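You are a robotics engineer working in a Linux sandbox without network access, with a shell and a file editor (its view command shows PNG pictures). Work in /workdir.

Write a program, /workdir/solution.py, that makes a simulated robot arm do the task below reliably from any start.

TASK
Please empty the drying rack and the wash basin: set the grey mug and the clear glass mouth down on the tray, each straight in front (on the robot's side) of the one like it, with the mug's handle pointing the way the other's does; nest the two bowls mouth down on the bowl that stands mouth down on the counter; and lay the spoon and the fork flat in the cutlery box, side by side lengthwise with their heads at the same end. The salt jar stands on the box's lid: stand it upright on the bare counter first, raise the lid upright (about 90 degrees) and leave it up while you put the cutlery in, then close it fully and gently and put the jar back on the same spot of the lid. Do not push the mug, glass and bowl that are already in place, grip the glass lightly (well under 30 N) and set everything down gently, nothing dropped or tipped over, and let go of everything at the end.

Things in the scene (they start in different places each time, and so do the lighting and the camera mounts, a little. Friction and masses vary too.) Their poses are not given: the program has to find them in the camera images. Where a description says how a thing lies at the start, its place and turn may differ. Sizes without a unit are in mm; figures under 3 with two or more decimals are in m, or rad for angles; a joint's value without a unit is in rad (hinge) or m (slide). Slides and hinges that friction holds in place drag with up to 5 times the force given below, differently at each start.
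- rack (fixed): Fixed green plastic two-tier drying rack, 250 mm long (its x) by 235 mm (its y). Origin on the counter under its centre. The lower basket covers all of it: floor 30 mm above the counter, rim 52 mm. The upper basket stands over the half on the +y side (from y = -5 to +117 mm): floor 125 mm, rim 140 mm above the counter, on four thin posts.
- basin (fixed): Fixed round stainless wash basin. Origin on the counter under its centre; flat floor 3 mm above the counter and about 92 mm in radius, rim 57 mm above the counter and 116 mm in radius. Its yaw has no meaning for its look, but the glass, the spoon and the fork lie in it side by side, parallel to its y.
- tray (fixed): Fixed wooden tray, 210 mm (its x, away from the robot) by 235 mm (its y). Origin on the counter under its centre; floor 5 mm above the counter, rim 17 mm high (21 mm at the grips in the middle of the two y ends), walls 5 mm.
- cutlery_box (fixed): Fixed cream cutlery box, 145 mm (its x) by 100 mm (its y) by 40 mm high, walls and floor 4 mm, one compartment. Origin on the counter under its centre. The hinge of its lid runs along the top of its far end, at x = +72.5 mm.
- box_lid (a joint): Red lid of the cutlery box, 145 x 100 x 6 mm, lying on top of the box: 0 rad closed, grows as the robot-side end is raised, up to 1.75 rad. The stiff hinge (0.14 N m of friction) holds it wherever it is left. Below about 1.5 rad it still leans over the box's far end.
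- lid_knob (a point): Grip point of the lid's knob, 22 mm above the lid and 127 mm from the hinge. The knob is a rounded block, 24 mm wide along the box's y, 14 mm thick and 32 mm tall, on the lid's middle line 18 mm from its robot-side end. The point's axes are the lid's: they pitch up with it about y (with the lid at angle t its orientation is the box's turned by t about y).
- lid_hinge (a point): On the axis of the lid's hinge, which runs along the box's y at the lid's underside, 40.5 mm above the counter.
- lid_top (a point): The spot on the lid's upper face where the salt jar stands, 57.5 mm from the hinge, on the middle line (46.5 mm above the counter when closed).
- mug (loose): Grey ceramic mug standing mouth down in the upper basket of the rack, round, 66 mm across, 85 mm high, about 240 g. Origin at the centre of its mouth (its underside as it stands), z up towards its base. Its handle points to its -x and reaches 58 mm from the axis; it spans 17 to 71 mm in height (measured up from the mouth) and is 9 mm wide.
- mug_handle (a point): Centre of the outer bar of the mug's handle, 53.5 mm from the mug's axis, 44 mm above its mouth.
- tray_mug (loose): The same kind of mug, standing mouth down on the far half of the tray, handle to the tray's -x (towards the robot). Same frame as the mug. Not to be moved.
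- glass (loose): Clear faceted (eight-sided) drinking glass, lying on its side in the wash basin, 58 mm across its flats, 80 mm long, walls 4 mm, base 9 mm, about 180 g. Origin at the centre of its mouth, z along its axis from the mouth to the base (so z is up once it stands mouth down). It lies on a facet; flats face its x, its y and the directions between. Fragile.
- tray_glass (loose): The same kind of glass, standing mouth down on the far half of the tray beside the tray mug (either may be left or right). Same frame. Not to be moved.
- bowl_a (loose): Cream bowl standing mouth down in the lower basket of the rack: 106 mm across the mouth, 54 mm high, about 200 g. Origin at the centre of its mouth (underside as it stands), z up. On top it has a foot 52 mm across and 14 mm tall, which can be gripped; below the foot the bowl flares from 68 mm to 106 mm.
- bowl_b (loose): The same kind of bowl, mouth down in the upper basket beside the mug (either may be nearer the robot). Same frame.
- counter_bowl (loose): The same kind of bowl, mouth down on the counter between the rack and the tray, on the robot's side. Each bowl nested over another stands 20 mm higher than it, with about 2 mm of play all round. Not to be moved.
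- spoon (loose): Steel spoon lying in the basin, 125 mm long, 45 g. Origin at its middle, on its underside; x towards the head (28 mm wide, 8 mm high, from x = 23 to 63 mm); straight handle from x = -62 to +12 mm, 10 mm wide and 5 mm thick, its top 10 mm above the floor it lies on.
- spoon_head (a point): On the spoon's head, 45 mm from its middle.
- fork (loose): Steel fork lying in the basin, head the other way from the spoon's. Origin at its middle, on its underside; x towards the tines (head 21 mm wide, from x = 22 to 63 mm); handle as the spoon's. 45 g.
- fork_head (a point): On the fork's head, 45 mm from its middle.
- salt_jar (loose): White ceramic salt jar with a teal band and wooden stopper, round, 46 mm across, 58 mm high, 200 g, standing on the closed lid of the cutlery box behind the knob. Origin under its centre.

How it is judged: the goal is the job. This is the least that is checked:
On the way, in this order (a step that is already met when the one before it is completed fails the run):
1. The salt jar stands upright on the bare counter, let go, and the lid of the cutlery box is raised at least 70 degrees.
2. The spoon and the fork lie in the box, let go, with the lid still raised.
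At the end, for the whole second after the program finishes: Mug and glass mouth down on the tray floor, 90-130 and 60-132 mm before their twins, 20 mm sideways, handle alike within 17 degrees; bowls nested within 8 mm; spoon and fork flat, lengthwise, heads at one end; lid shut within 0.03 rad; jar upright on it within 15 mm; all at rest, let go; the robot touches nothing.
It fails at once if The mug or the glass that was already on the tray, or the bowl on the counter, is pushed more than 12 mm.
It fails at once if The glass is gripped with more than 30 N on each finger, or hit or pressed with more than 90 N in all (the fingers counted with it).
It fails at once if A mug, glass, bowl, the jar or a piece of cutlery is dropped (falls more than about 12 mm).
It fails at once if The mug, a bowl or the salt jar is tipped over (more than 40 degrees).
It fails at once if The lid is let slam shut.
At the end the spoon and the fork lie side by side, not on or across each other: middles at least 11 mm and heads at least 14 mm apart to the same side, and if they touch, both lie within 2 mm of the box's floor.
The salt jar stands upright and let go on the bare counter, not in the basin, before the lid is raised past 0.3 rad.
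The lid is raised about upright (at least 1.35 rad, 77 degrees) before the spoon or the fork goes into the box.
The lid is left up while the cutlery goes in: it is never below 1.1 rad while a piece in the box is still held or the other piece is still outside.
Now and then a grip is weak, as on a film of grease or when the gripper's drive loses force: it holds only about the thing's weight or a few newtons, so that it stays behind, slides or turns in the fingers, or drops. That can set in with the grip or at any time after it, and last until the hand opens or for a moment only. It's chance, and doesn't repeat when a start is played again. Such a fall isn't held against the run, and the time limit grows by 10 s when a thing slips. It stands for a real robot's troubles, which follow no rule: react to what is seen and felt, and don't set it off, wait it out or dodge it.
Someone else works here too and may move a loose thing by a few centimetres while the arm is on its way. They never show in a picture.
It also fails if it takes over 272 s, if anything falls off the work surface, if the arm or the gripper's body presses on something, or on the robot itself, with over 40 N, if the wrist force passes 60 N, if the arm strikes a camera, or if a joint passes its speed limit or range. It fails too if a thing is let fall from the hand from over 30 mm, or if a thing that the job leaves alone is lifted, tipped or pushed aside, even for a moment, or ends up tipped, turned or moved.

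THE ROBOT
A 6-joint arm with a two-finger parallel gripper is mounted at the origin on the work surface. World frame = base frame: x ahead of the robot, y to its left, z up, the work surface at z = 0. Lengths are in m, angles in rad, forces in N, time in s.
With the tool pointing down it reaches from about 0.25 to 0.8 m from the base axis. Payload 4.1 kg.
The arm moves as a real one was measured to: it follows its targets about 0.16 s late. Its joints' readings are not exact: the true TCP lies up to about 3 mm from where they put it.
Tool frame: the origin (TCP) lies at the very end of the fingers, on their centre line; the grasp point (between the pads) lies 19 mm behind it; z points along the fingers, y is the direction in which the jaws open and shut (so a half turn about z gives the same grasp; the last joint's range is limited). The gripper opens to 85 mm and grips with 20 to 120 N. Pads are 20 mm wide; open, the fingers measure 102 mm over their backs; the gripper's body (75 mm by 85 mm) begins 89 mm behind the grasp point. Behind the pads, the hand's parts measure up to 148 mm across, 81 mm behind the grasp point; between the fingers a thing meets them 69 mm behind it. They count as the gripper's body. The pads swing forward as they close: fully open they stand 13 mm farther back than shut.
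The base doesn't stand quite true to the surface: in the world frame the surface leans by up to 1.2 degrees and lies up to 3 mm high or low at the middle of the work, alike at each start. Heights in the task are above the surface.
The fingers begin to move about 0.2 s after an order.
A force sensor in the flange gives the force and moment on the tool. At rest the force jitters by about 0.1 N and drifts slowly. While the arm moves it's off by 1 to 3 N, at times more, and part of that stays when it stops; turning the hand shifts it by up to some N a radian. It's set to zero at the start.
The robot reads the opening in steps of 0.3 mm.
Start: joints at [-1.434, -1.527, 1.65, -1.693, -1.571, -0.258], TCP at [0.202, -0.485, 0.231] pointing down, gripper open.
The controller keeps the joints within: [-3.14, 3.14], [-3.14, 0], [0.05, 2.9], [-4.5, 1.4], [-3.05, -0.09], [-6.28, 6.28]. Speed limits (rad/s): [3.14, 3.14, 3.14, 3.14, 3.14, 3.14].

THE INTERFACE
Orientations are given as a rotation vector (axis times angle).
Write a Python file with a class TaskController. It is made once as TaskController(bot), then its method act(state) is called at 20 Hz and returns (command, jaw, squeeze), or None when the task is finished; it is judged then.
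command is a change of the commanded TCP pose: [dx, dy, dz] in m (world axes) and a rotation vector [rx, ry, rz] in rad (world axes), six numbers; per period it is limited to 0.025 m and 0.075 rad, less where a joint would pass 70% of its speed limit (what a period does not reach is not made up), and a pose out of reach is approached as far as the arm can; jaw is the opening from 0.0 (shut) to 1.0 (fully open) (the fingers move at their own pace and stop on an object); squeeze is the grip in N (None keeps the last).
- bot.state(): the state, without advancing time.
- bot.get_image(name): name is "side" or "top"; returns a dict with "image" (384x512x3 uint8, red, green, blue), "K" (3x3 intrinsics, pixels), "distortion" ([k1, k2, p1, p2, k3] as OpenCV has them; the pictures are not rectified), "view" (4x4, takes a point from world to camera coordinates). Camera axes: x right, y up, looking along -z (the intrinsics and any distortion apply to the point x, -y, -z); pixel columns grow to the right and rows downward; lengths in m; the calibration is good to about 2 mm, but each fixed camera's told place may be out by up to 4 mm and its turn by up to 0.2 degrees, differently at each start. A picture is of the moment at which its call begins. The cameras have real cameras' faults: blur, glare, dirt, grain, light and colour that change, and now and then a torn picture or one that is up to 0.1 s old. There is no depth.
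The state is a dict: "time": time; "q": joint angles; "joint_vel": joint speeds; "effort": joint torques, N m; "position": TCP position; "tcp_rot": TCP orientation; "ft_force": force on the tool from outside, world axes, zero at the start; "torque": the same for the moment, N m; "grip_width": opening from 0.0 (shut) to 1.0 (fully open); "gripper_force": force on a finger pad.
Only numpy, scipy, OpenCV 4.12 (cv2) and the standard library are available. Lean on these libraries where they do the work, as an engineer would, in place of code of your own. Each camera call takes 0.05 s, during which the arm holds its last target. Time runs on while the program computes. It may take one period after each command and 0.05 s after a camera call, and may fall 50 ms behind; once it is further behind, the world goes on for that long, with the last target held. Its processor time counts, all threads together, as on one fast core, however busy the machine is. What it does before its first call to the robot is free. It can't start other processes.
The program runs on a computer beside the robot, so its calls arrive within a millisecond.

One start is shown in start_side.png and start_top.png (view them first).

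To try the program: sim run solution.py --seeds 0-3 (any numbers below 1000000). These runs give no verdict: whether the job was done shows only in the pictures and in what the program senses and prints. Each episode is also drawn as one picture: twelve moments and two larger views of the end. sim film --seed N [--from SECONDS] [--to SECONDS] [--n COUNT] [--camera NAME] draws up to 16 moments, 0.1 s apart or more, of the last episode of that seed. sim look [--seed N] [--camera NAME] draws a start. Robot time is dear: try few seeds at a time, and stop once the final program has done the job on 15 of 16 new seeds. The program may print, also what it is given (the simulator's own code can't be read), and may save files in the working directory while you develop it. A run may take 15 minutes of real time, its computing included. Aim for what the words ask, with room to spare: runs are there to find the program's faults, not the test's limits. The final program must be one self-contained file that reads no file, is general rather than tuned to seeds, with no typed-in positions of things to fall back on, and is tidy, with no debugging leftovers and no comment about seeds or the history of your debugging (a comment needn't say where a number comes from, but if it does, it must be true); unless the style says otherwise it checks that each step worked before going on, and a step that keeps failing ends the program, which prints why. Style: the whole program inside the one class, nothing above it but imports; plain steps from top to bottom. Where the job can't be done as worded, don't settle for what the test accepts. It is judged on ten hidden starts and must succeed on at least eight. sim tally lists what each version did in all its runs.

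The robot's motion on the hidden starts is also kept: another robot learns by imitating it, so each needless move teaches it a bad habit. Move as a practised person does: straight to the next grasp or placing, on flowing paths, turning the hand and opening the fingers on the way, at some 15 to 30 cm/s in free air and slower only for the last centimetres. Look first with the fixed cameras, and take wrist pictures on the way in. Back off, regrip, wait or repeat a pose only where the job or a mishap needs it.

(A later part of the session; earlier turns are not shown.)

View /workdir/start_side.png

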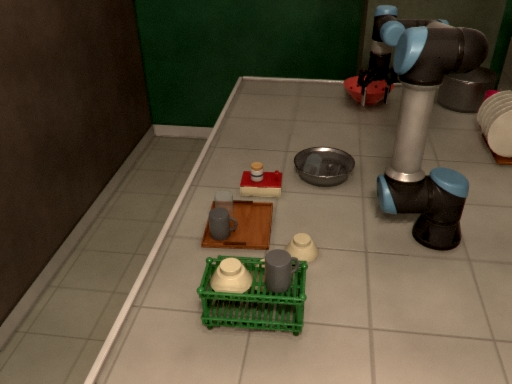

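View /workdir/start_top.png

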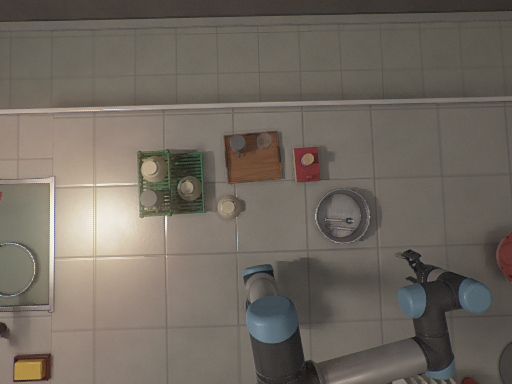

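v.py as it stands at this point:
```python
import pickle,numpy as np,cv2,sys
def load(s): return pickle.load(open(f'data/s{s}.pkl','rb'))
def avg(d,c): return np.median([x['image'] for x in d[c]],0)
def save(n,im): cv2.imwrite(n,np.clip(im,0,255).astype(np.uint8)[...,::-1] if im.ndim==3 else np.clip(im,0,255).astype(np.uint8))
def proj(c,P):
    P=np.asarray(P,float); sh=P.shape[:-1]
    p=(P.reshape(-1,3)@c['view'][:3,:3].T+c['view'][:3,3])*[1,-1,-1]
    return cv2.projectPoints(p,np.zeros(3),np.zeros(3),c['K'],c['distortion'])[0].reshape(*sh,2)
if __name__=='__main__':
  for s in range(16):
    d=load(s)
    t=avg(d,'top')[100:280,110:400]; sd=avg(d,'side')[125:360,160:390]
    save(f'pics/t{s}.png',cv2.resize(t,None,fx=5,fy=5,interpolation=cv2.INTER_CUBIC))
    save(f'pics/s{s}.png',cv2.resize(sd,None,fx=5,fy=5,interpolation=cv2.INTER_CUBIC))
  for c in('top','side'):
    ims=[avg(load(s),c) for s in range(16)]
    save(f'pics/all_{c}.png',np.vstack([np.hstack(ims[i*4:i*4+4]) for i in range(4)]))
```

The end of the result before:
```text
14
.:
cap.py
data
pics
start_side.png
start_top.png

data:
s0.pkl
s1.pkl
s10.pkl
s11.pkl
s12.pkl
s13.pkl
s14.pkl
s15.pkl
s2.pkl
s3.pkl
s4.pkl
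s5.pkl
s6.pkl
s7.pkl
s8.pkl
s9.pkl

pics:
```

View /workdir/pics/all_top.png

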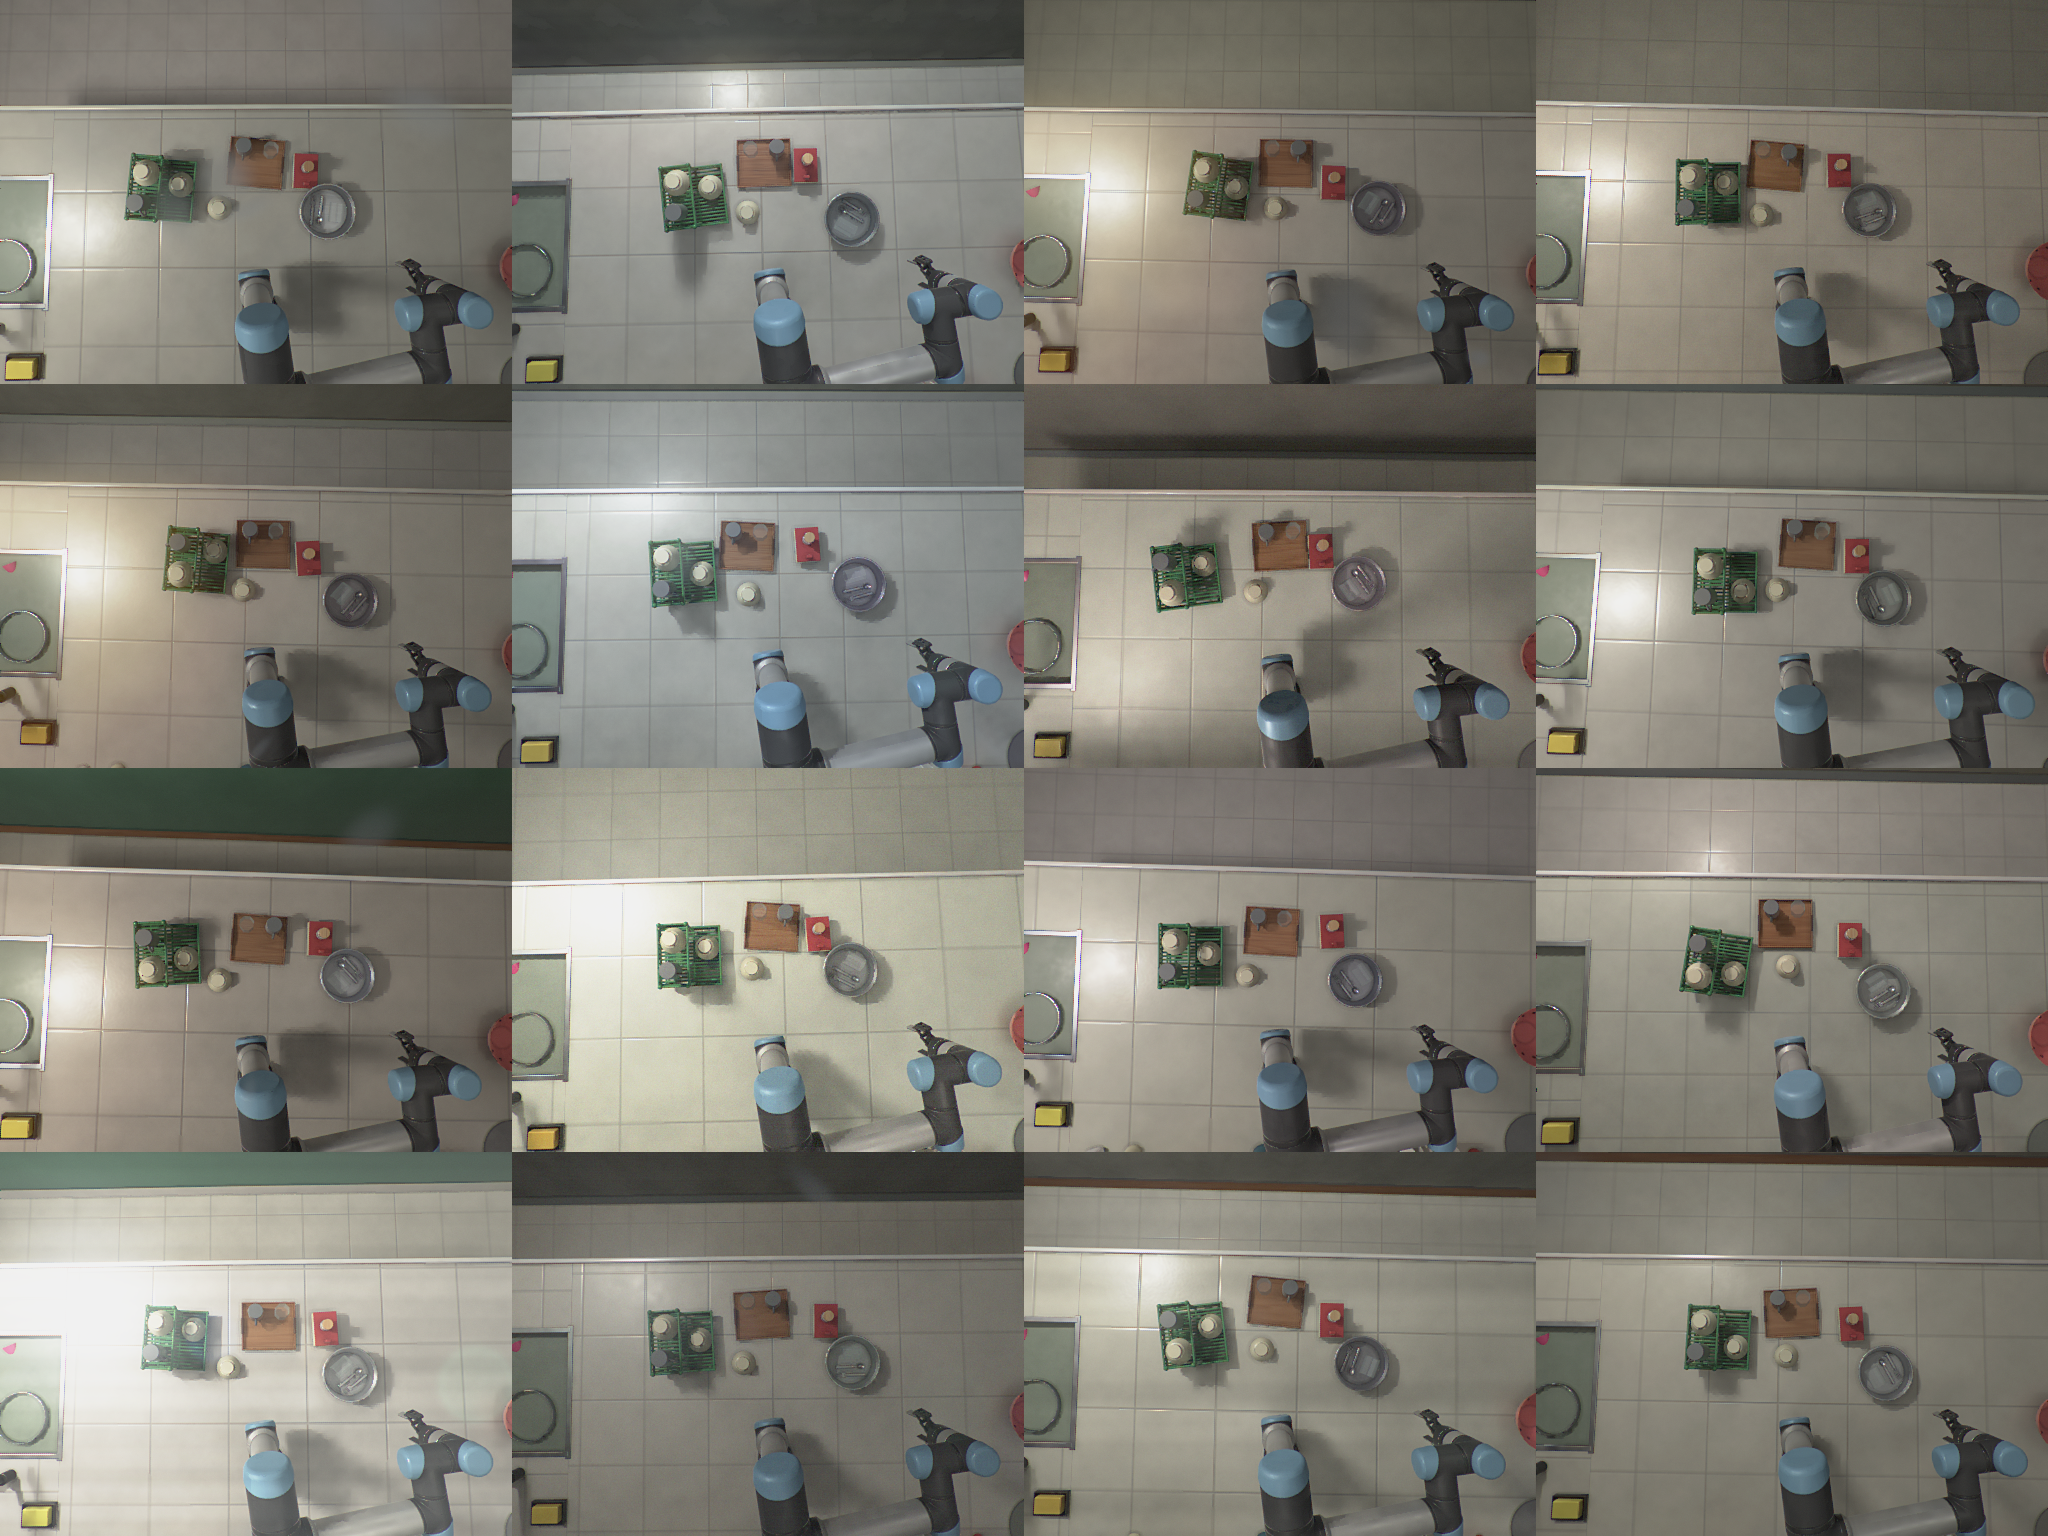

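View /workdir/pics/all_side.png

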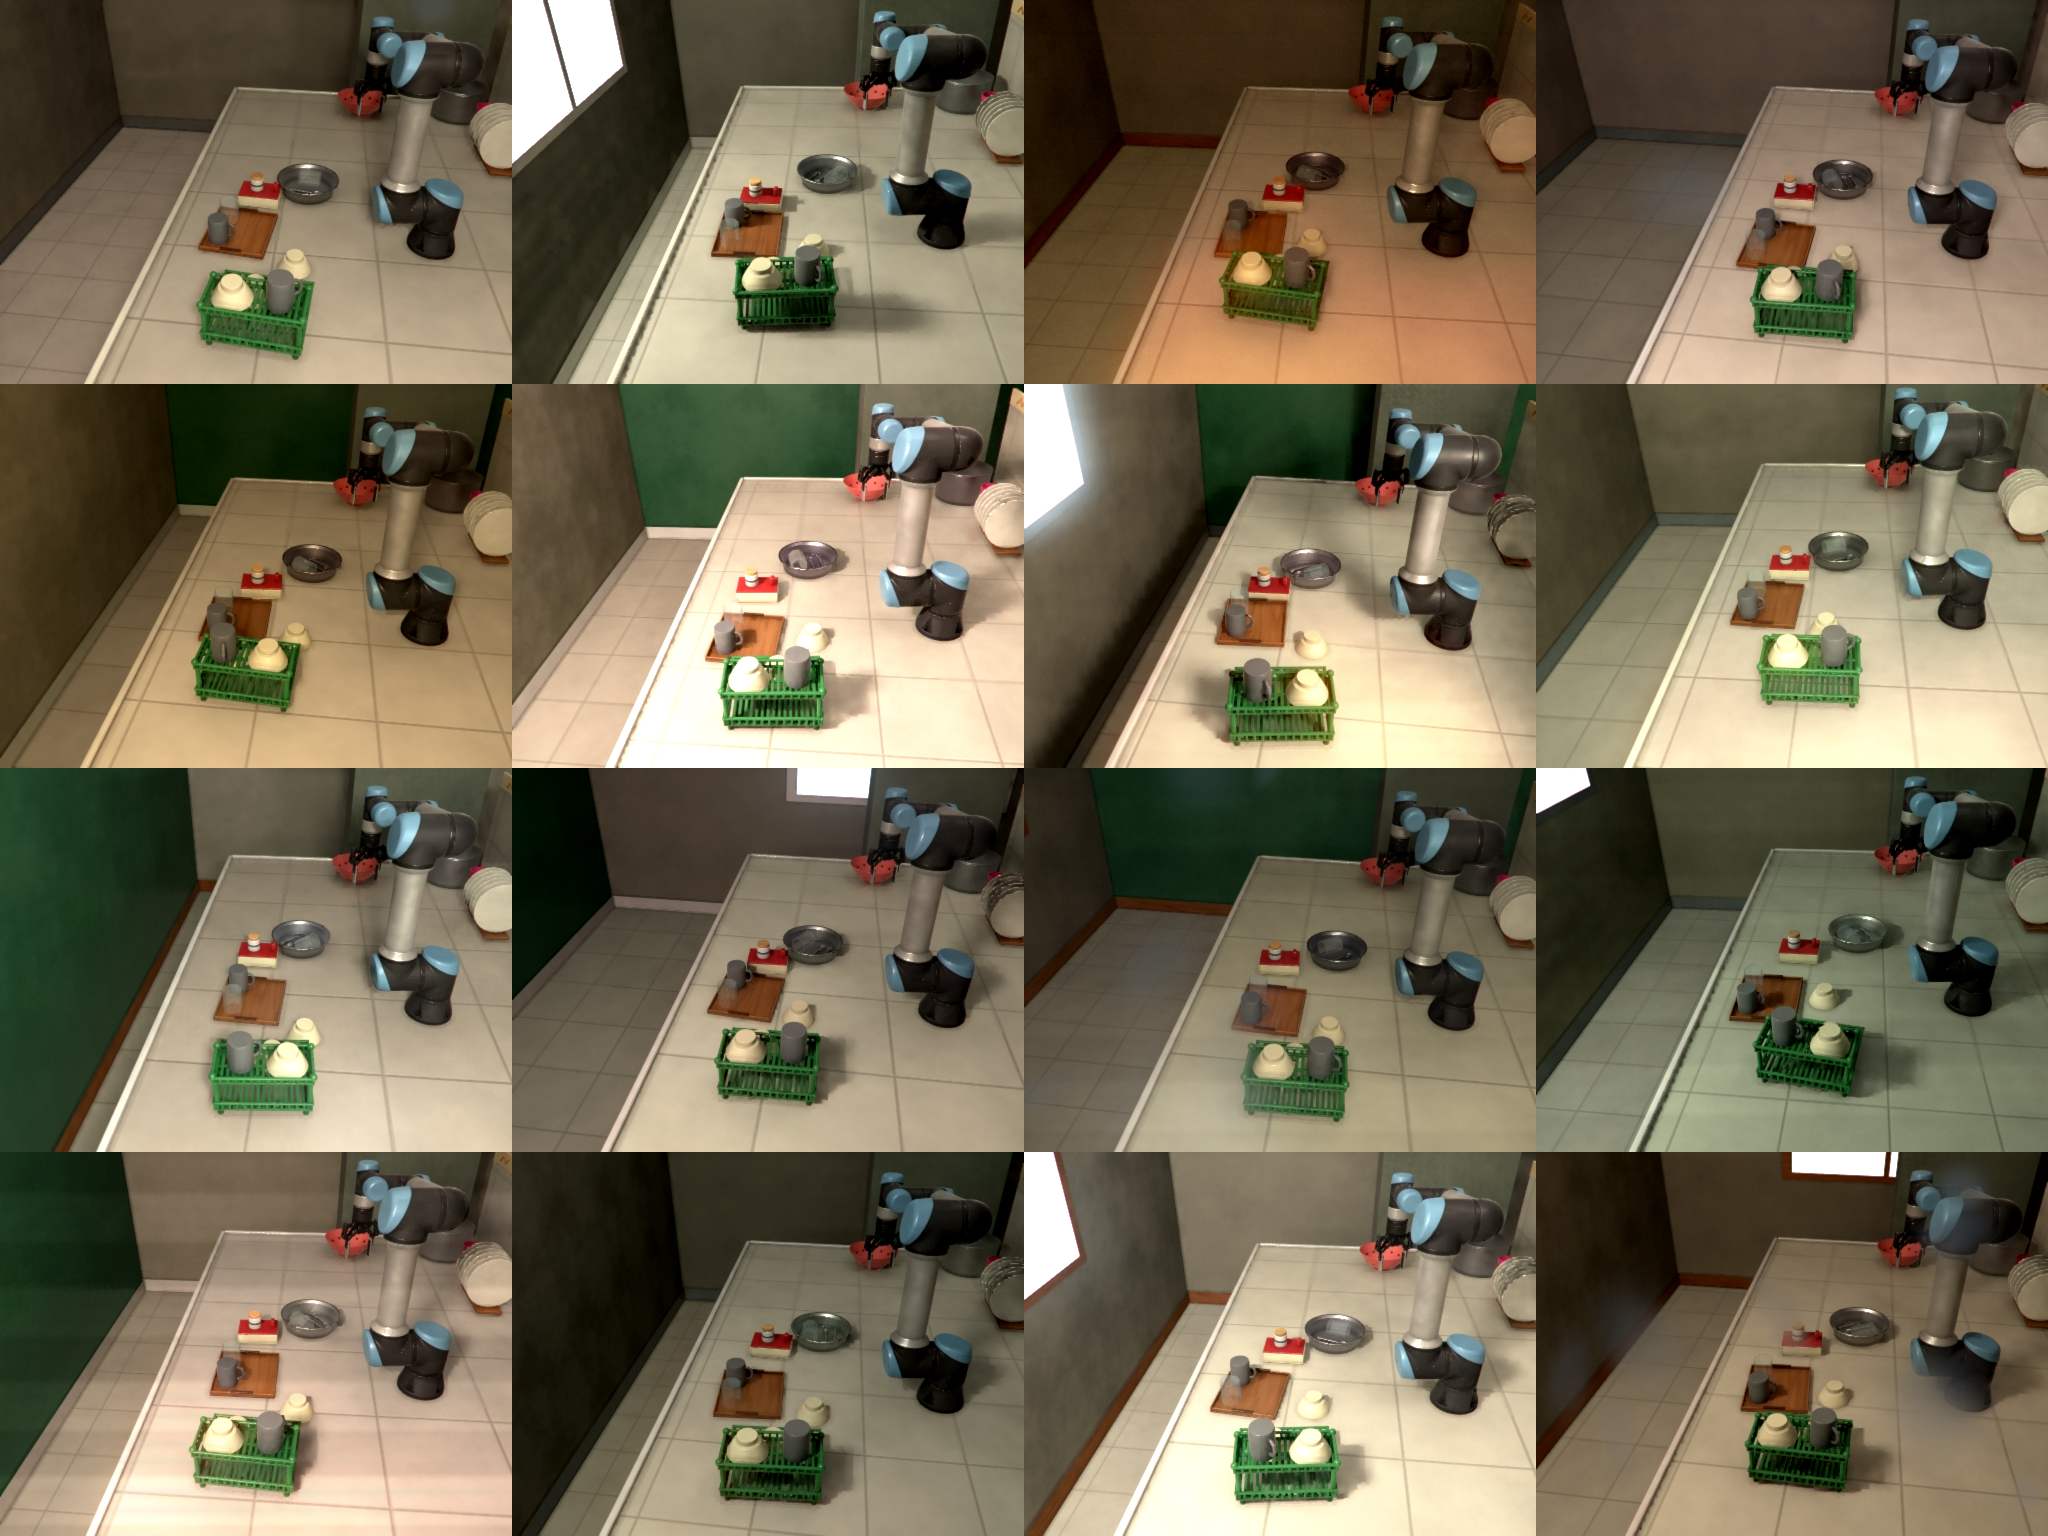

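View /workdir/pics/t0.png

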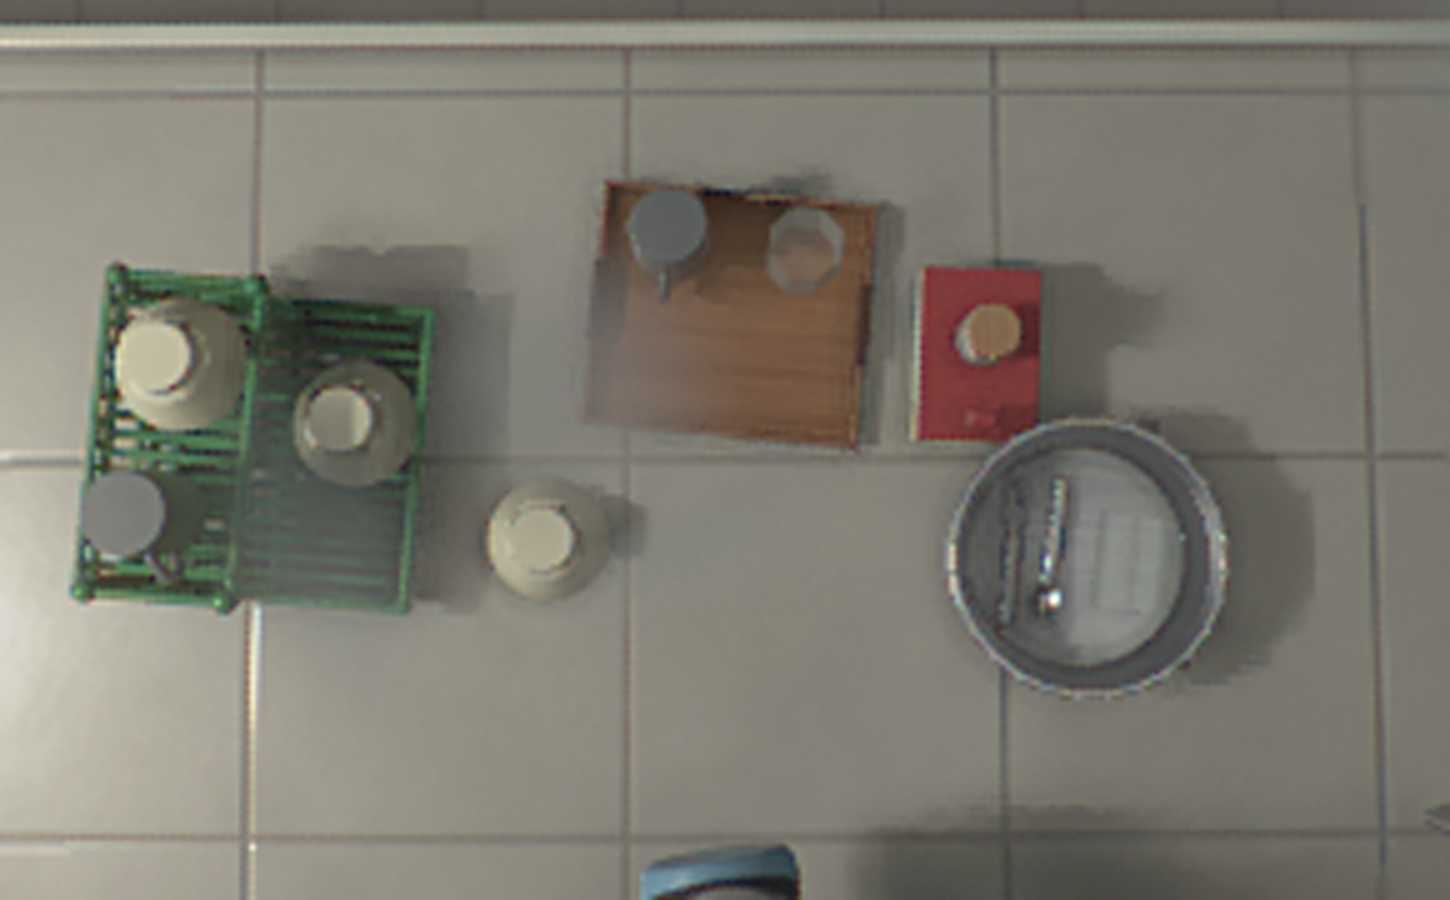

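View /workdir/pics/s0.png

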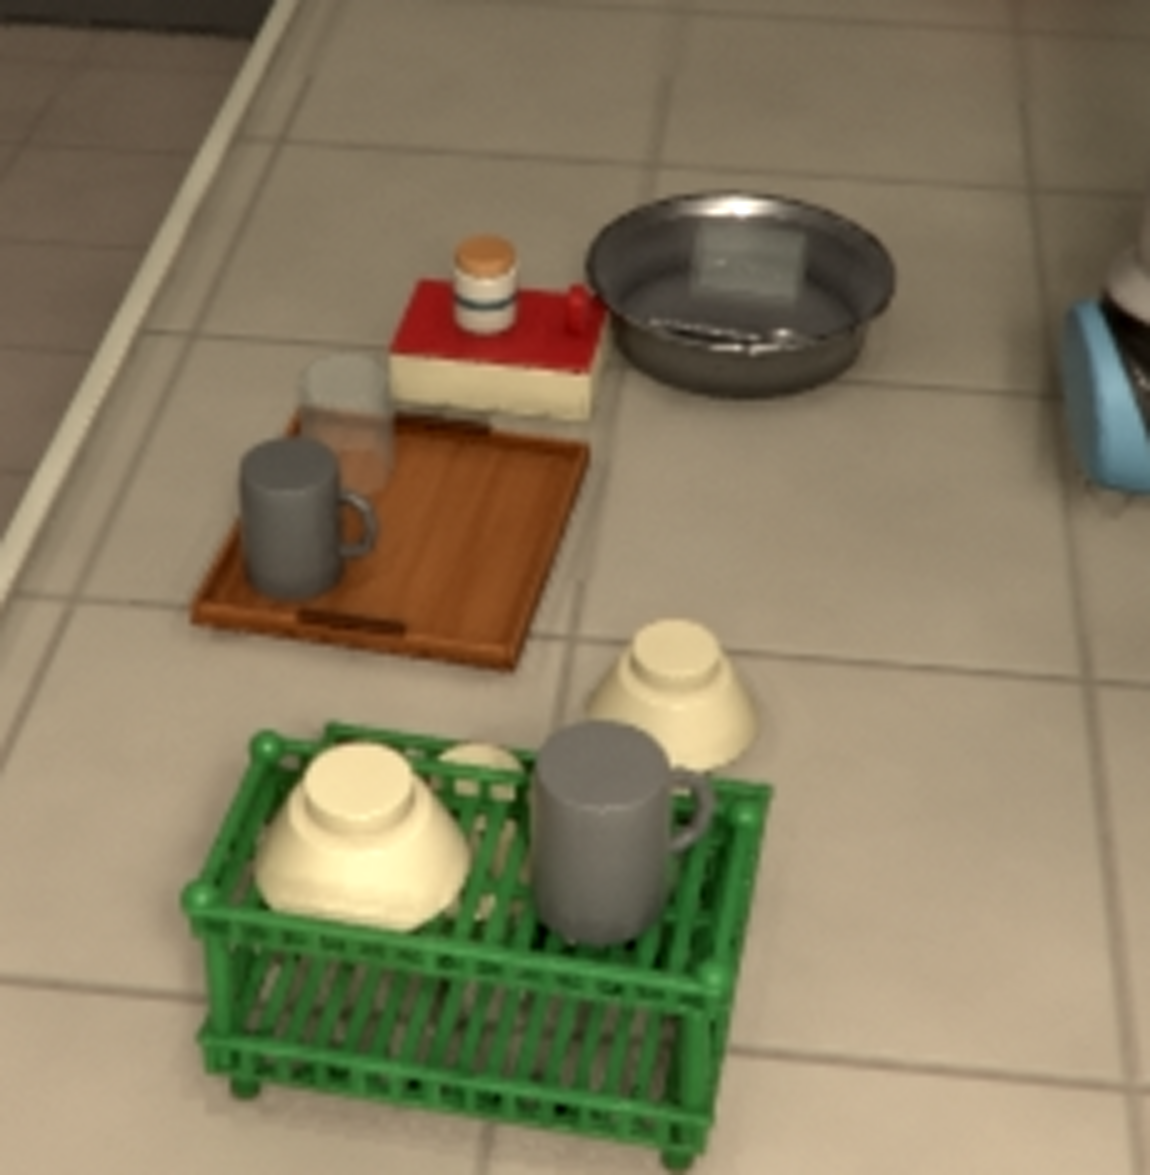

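```bash
cd /workdir; cat > b.py <<'E'
from v import *
cs=[(327,211),(340,219),(354,208),(333,210),(351,216),(347,200),(335,200),(347,214),(347,208),(338,201),(330,212),(346,223),(350,222),(341,210),(337,210),(349,221)]
def back(c,uv,z):
    n=cv2.undistortPoints(np.array([[uv]],float),c['K'],c['distortion'])[0,0]
    T=np.linalg.inv(c['view']); r=T[:3,:3]@[n[0],-n[1],-1]; o=T[:3,3]
    return o+r*(z-o[2])/r[2]
if __name__=='__main__':
  T=[];S=[]
  for s in range(16):
    d=load(s); p=back(d['top'][0],cs[s],.057); print(s,p.round(3),np.linalg.inv(d['top'][0]['view'])[:3,3].round(3),np.linalg.inv(d['side'][0]['view'])[:3,3].round(3))
    for c,L,r in(('top',T,31),('side',S,34)):
        u,v=proj(d[c][0],p-[0,0,.02]).round().astype(int)
        im=avg(d,c)[v-r:v+r,u-r:u+r]; im=im/np.percentile(im,90,axis=(0,1))*210
        L.append(cv2.resize(im,(480,480),interpolation=cv2.INTER_CUBIC))
  for n,L in(('bt',T),('bs',S)): save(f'pics/{n}.png',np.vstack([np.hstack(L[i*4:i*4+4]) for i in range(4)]))
E
python3 b.py
```

View /workdir/pics/bt.png

View /workdir/pics/bs.png

```text
0 [ 0.417 -0.275  0.057] [0.461 0.022 1.257] [0.406 1.289 0.955]
1 [ 0.375 -0.319  0.057] [0.446 0.032 1.28 ] [0.406 1.303 0.969]
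2 [ 0.438 -0.375  0.057] [0.447 0.019 1.284] [0.422 1.277 0.983]
3 [ 0.427 -0.31   0.057] [0.456 0.05  1.283] [0.402 1.306 0.991]
4 [ 0.383 -0.357  0.057] [0.469 0.033 1.284] [0.386 1.311 0.955]
5 [ 0.445 -0.361  0.057] [0.455 0.044 1.271] [0.39  1.3   0.974]
6 [ 0.469 -0.315  0.057] [0.483 0.018 1.272] [0.407 1.288 0.967]
7 [ 0.412 -0.336  0.057] [0.443 0.023 1.263] [0.389 1.283 0.975]
8 [ 0.433 -0.375  0.057] [0.477 0.042 1.273] [0.422 1.292 0.992]
9 [ 0.454 -0.32   0.057] [0.454 0.031 1.283] [0.42  1.305 0.978]
10 [ 0.393 -0.304  0.057] [0.482 0.024 1.289] [0.424 1.306 0.992]
11 [ 0.367 -0.358  0.057] [0.466 0.039 1.273] [0.39  1.307 0.986]
12 [ 0.365 -0.355  0.057] [0.453 0.025 1.29 ] [0.413 1.287 0.995]
13 [ 0.411 -0.328  0.057] [0.48  0.029 1.284] [0.393 1.295 0.984]
14 [ 0.402 -0.323  0.057] [0.477 0.03  1.276] [0.398 1.286 0.973]
15 [ 0.367 -0.35   0.057] [0.452 0.037 1.284] [0.402 1.299 0.985]
```

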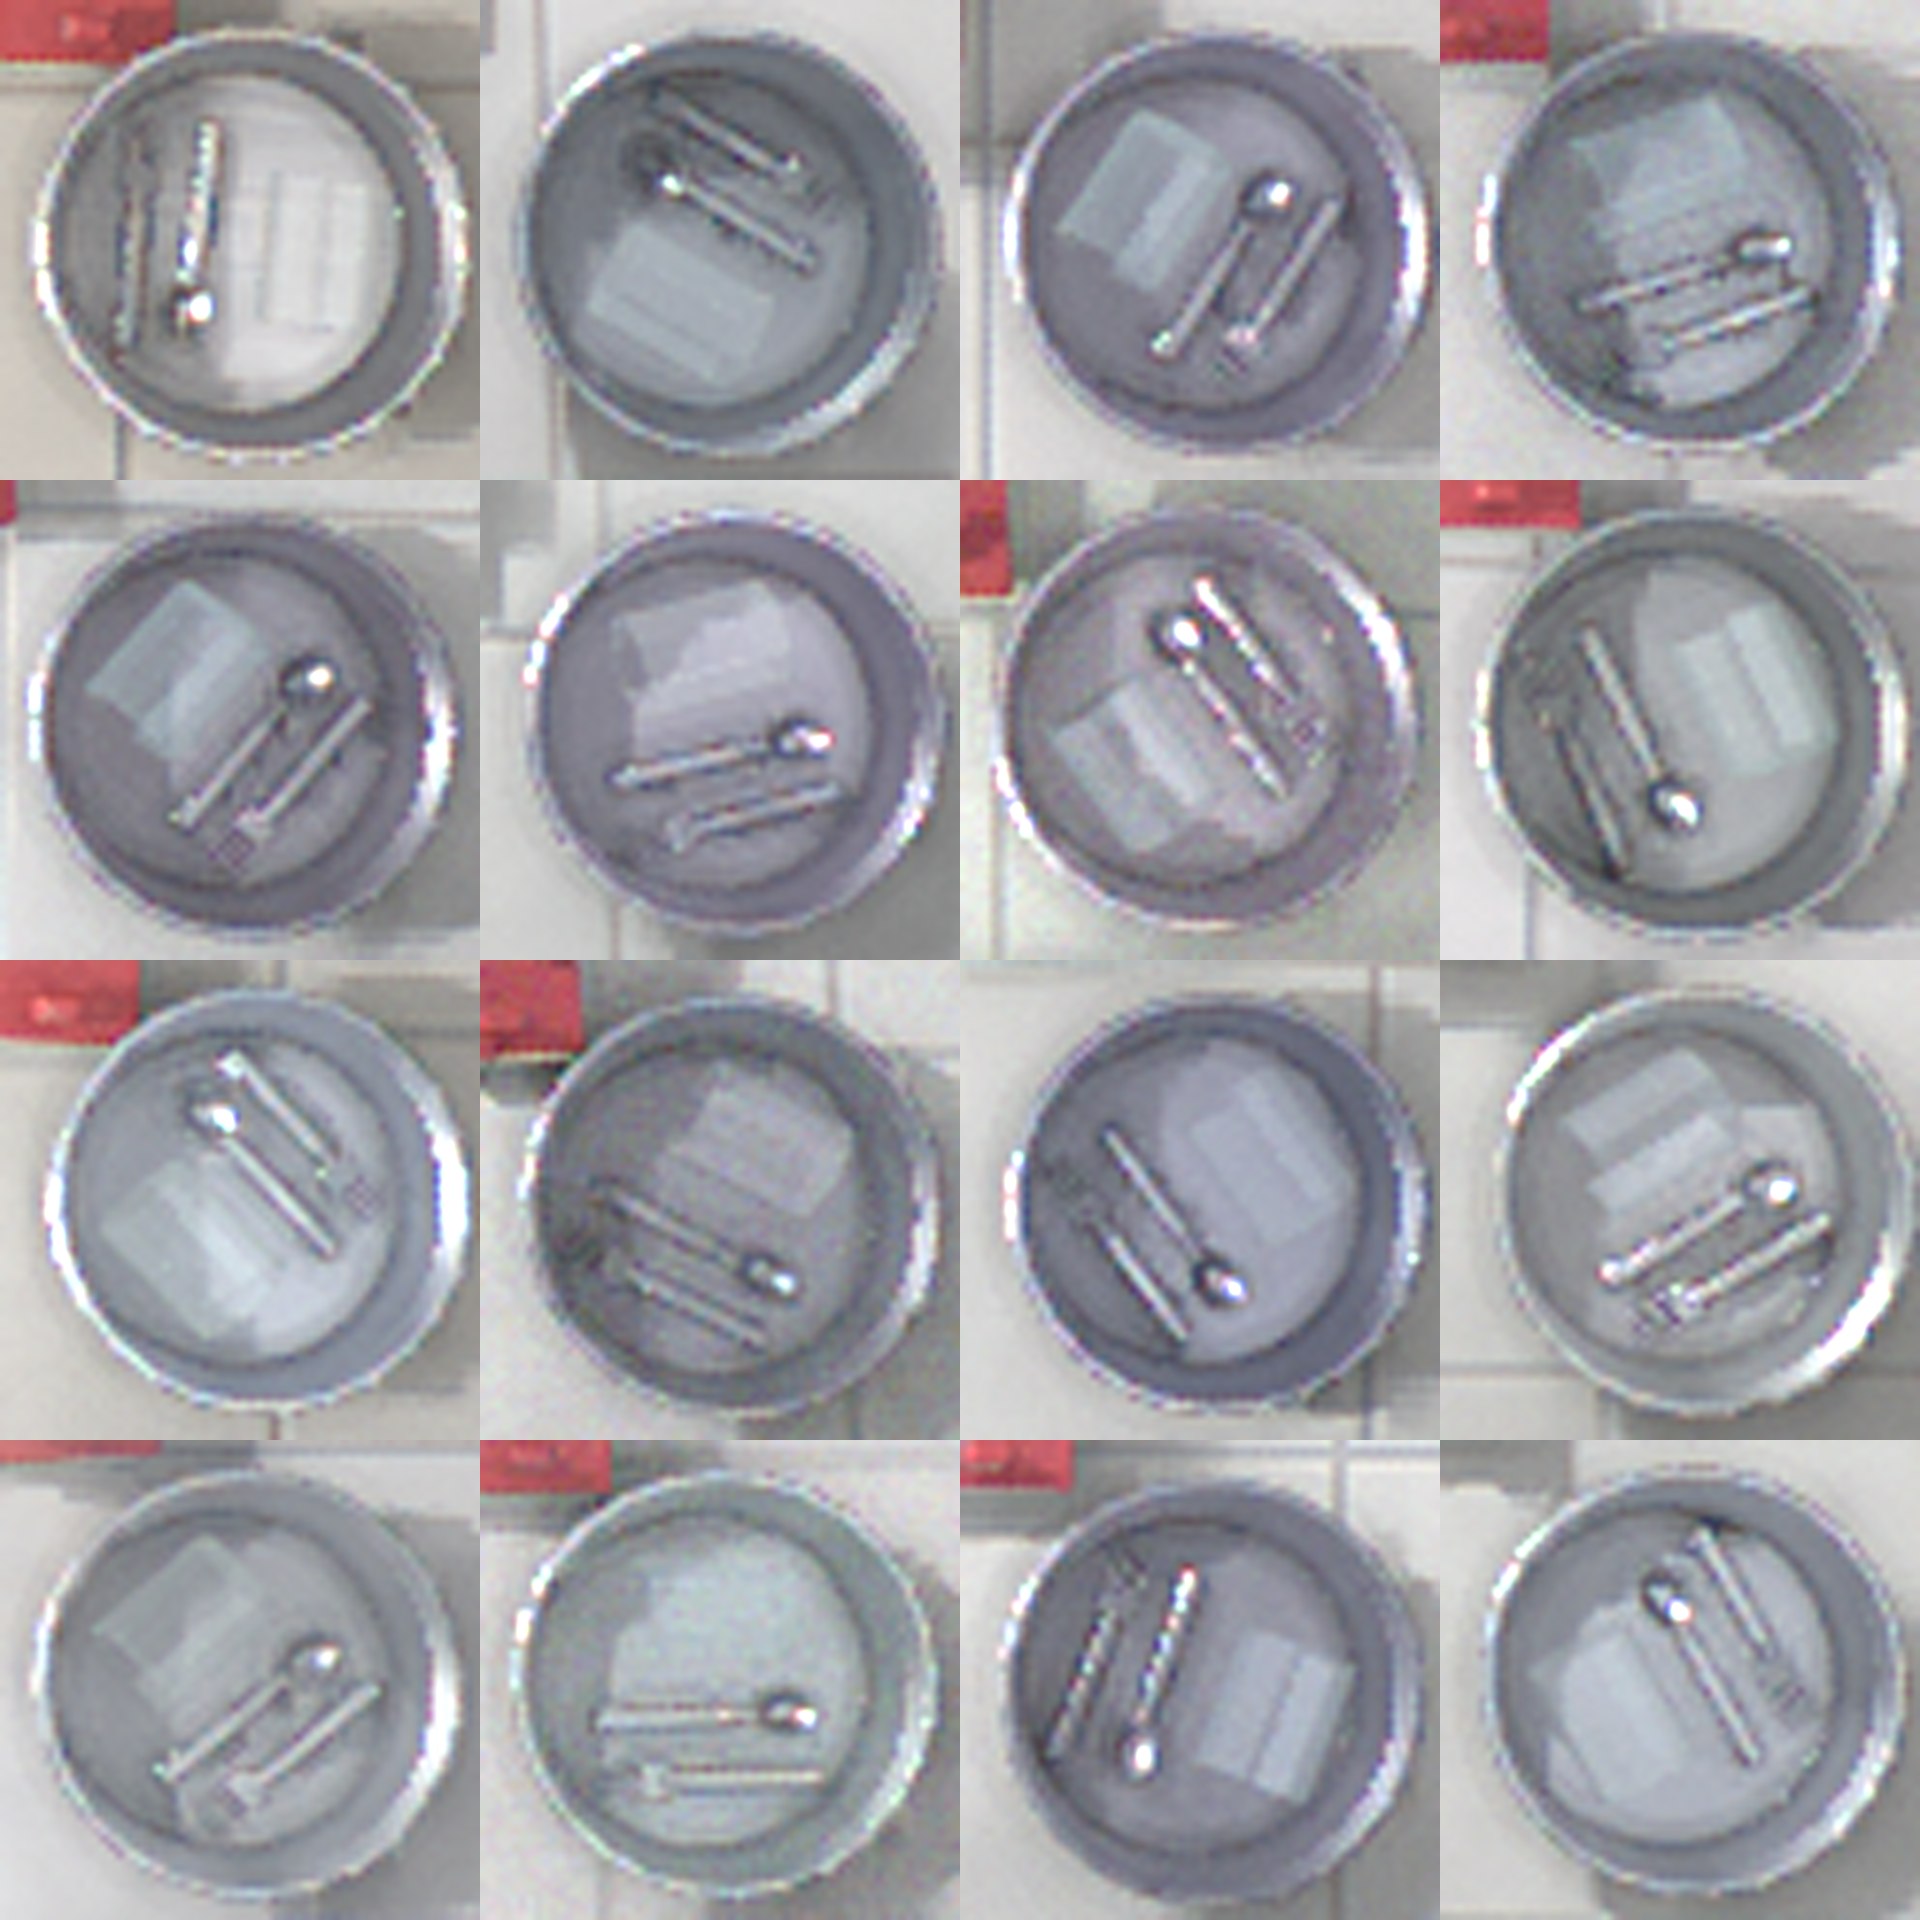

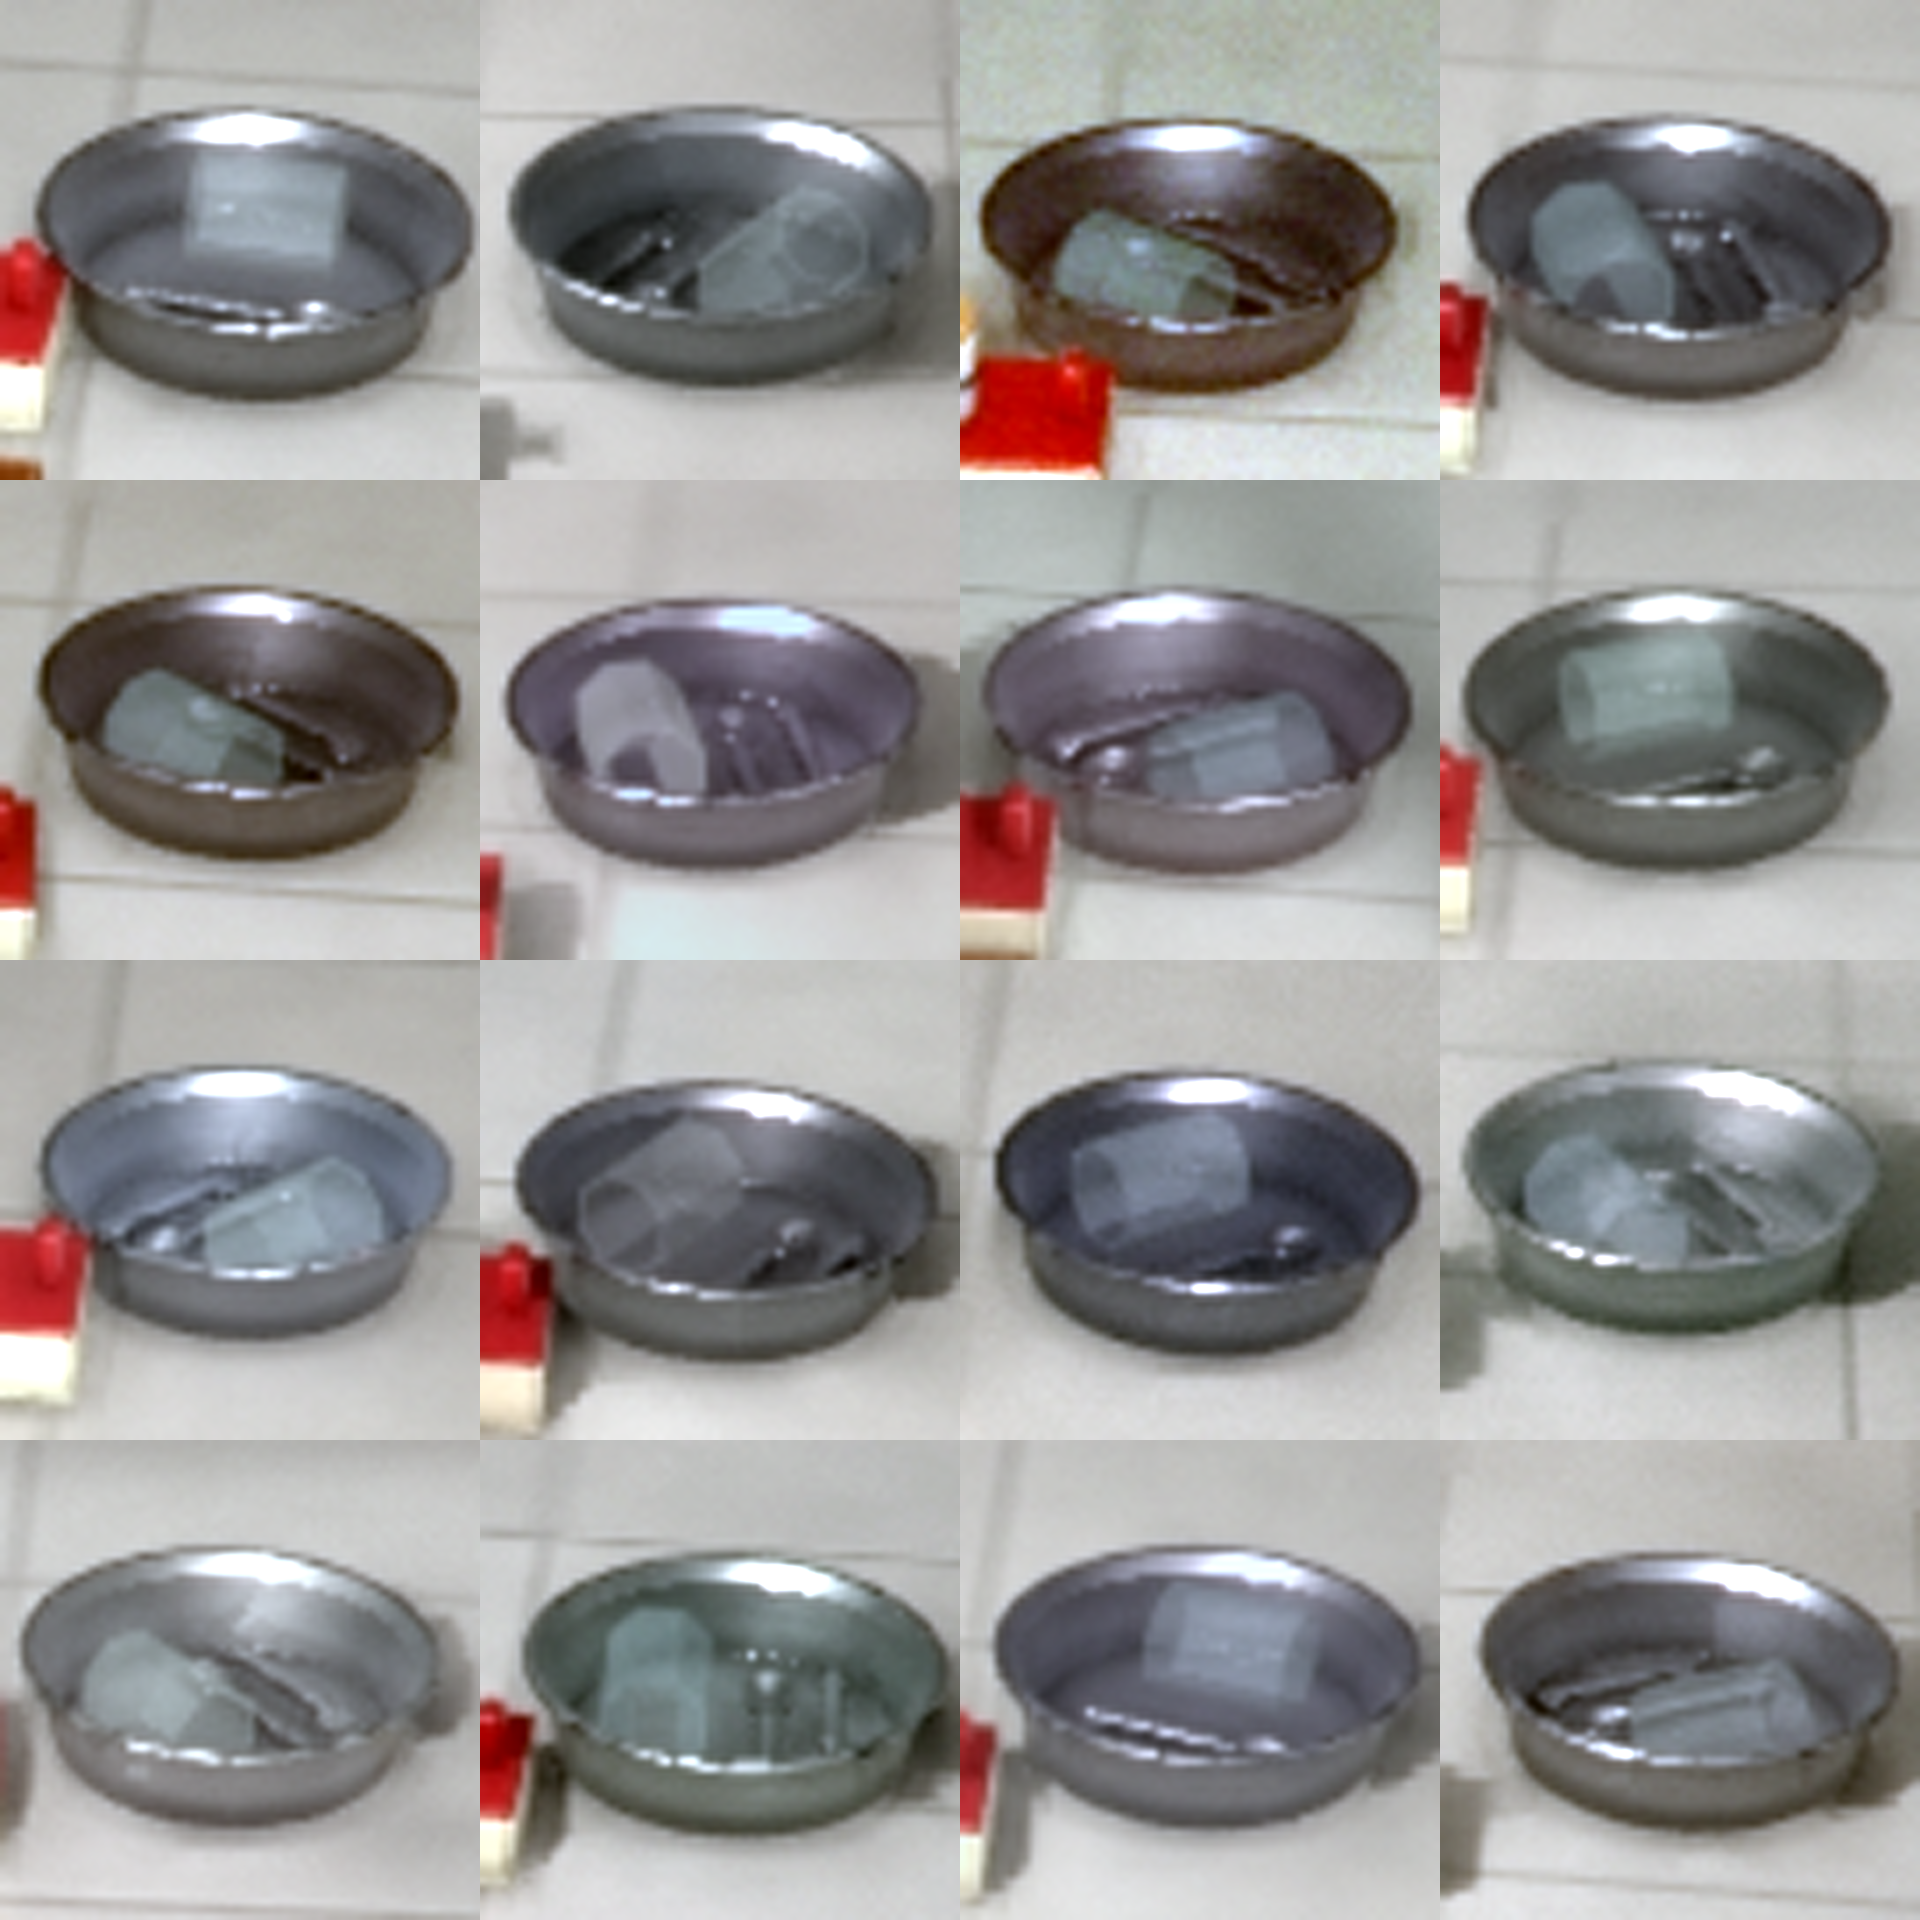

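```bash
cd /workdir; cat > probe.py <<'E'
import numpy as np, pickle, time
from scipy.spatial.transform import Rotation as R
class TaskController:
    def __init__(s,bot):
        s.bot=bot; s.g=s.run(); s.log=[]; s.jaw=1.
    def act(s,st):
        s.st=st
        r=next(s.g,None)
        s.log.append(dict(st,cmd=s.p.copy(),jaw=s.jaw))
        if r is None: pickle.dump(s.log,open('data/p_%d.pkl'%time.time_ns(),'wb'))
        return r
    def go(s,p,v=.25,yaw=0):
        a=s.p.copy(); n=int(max(np.linalg.norm(p-a)/v*1.5,abs(yaw)*1.3,.5)*20); u0=0
        for i in range(1,n+1):
            u=i/n; u=3*u*u-2*u**3; q=a+(p-a)*u; d=q-s.p; s.p=q
            yield np.r_[d,0,0,yaw*(u-u0)],s.jaw,20
            u0=u
    def wait(s,n):
        for i in range(n): yield np.zeros(6),s.jaw,20
    def run(s):
        s.p=s.st['position'].copy()
        s.jaw=0; yield from s.wait(30); s.jaw=.5; yield from s.wait(20); s.jaw=0.1
        for x,y in[(.25,-.55),(.55,-.55),(.3,-.08),(.28,.25),(.3,.64),(.45,.65)]:
            yield from s.go(np.array([x,y,s.p[2]]),yaw=.4); yield from s.go(np.array([x,y,.022])); yield from s.wait(10)
            f0=s.st['ft_force'][2]
            while s.st['ft_force'][2]-f0<2 and s.p[2]>-.02:
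                s.p=s.p-[0,0,.0005]; yield np.r_[0,0,-.0005,0,0,0],s.jaw,20
            print(s.st['position'].round(4),round(s.st['ft_force'][2]-f0,1),end=' ')
            yield from s.wait(8)
            print(s.st['position'].round(4),s.p.round(4),round(s.st['ft_force'][2]-f0,1))
            yield from s.go(np.array([x,y,.12]))
E
sim run probe.py --seeds 1-2; ls pics data
```

```text
seed 1: stopped at 20.62 s: the force at the wrist passed 60 N (20.62 s)
  peaks (forces smoothed over 0.04 s; joint_speed as a share of its limit): {'wrist_N': 60.79, 'joint_speed': 0.28}
  printed:
    [ 0.25   -0.5501  0.0047] 11.6 [ 0.2499 -0.5502  0.0045] [ 0.25  -0.55   0.003] 29.0
    [ 0.55   -0.55   -0.0006] 9.4 [ 0.55   -0.5502 -0.0008] [ 0.55   -0.55   -0.0025] 18.4
    [ 0.3001 -0.0801  0.0017] 36.2 
seed 2: stopped at 20.62 s: the force at the wrist passed 60 N (20.62 s)
  peaks (forces smoothed over 0.04 s; joint_speed as a share of its limit): {'wrist_N': 64.43, 'joint_speed': 0.28}
  printed:
    [ 0.25   -0.5501  0.0047] 9.6 [ 0.2499 -0.5503  0.0045] [ 0.25  -0.55   0.003] 27.3
    [ 0.55   -0.5501 -0.0007] 9.0 [ 0.5501 -0.5501 -0.0008] [ 0.55   -0.55   -0.0025] 18.3
    [ 0.3001 -0.0802  0.0018] 34.4 
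seed 1 drawn, picture: /workdir/pics/film_18_1.png
seed 2 drawn, picture: /workdir/pics/film_18_2.png
2 run
data:
s0.pkl
s1.pkl
s10.pkl
s11.pkl
s12.pkl
s13.pkl
s14.pkl
s15.pkl
s2.pkl
s3.pkl
s4.pkl
s5.pkl
s6.pkl
s7.pkl
s8.pkl
s9.pkl

pics:
all_side.png
all_top.png
bs.png
bt.png
film_18_1.png
film_18_2.png
s0.png
s1.png
s10.png
s11.png
s12.png
s13.png
s14.png
s15.png
s2.png
s3.png
s4.png
s5.png
s6.png
s7.png
s8.png
s9.png
t0.png
t1.png
t10.png
t11.png
t12.png
t13.png
t14.png
t15.png
t2.png
t3.png
t4.png
t5.png
t6.png
t7.png
t8.png
t9.png
```

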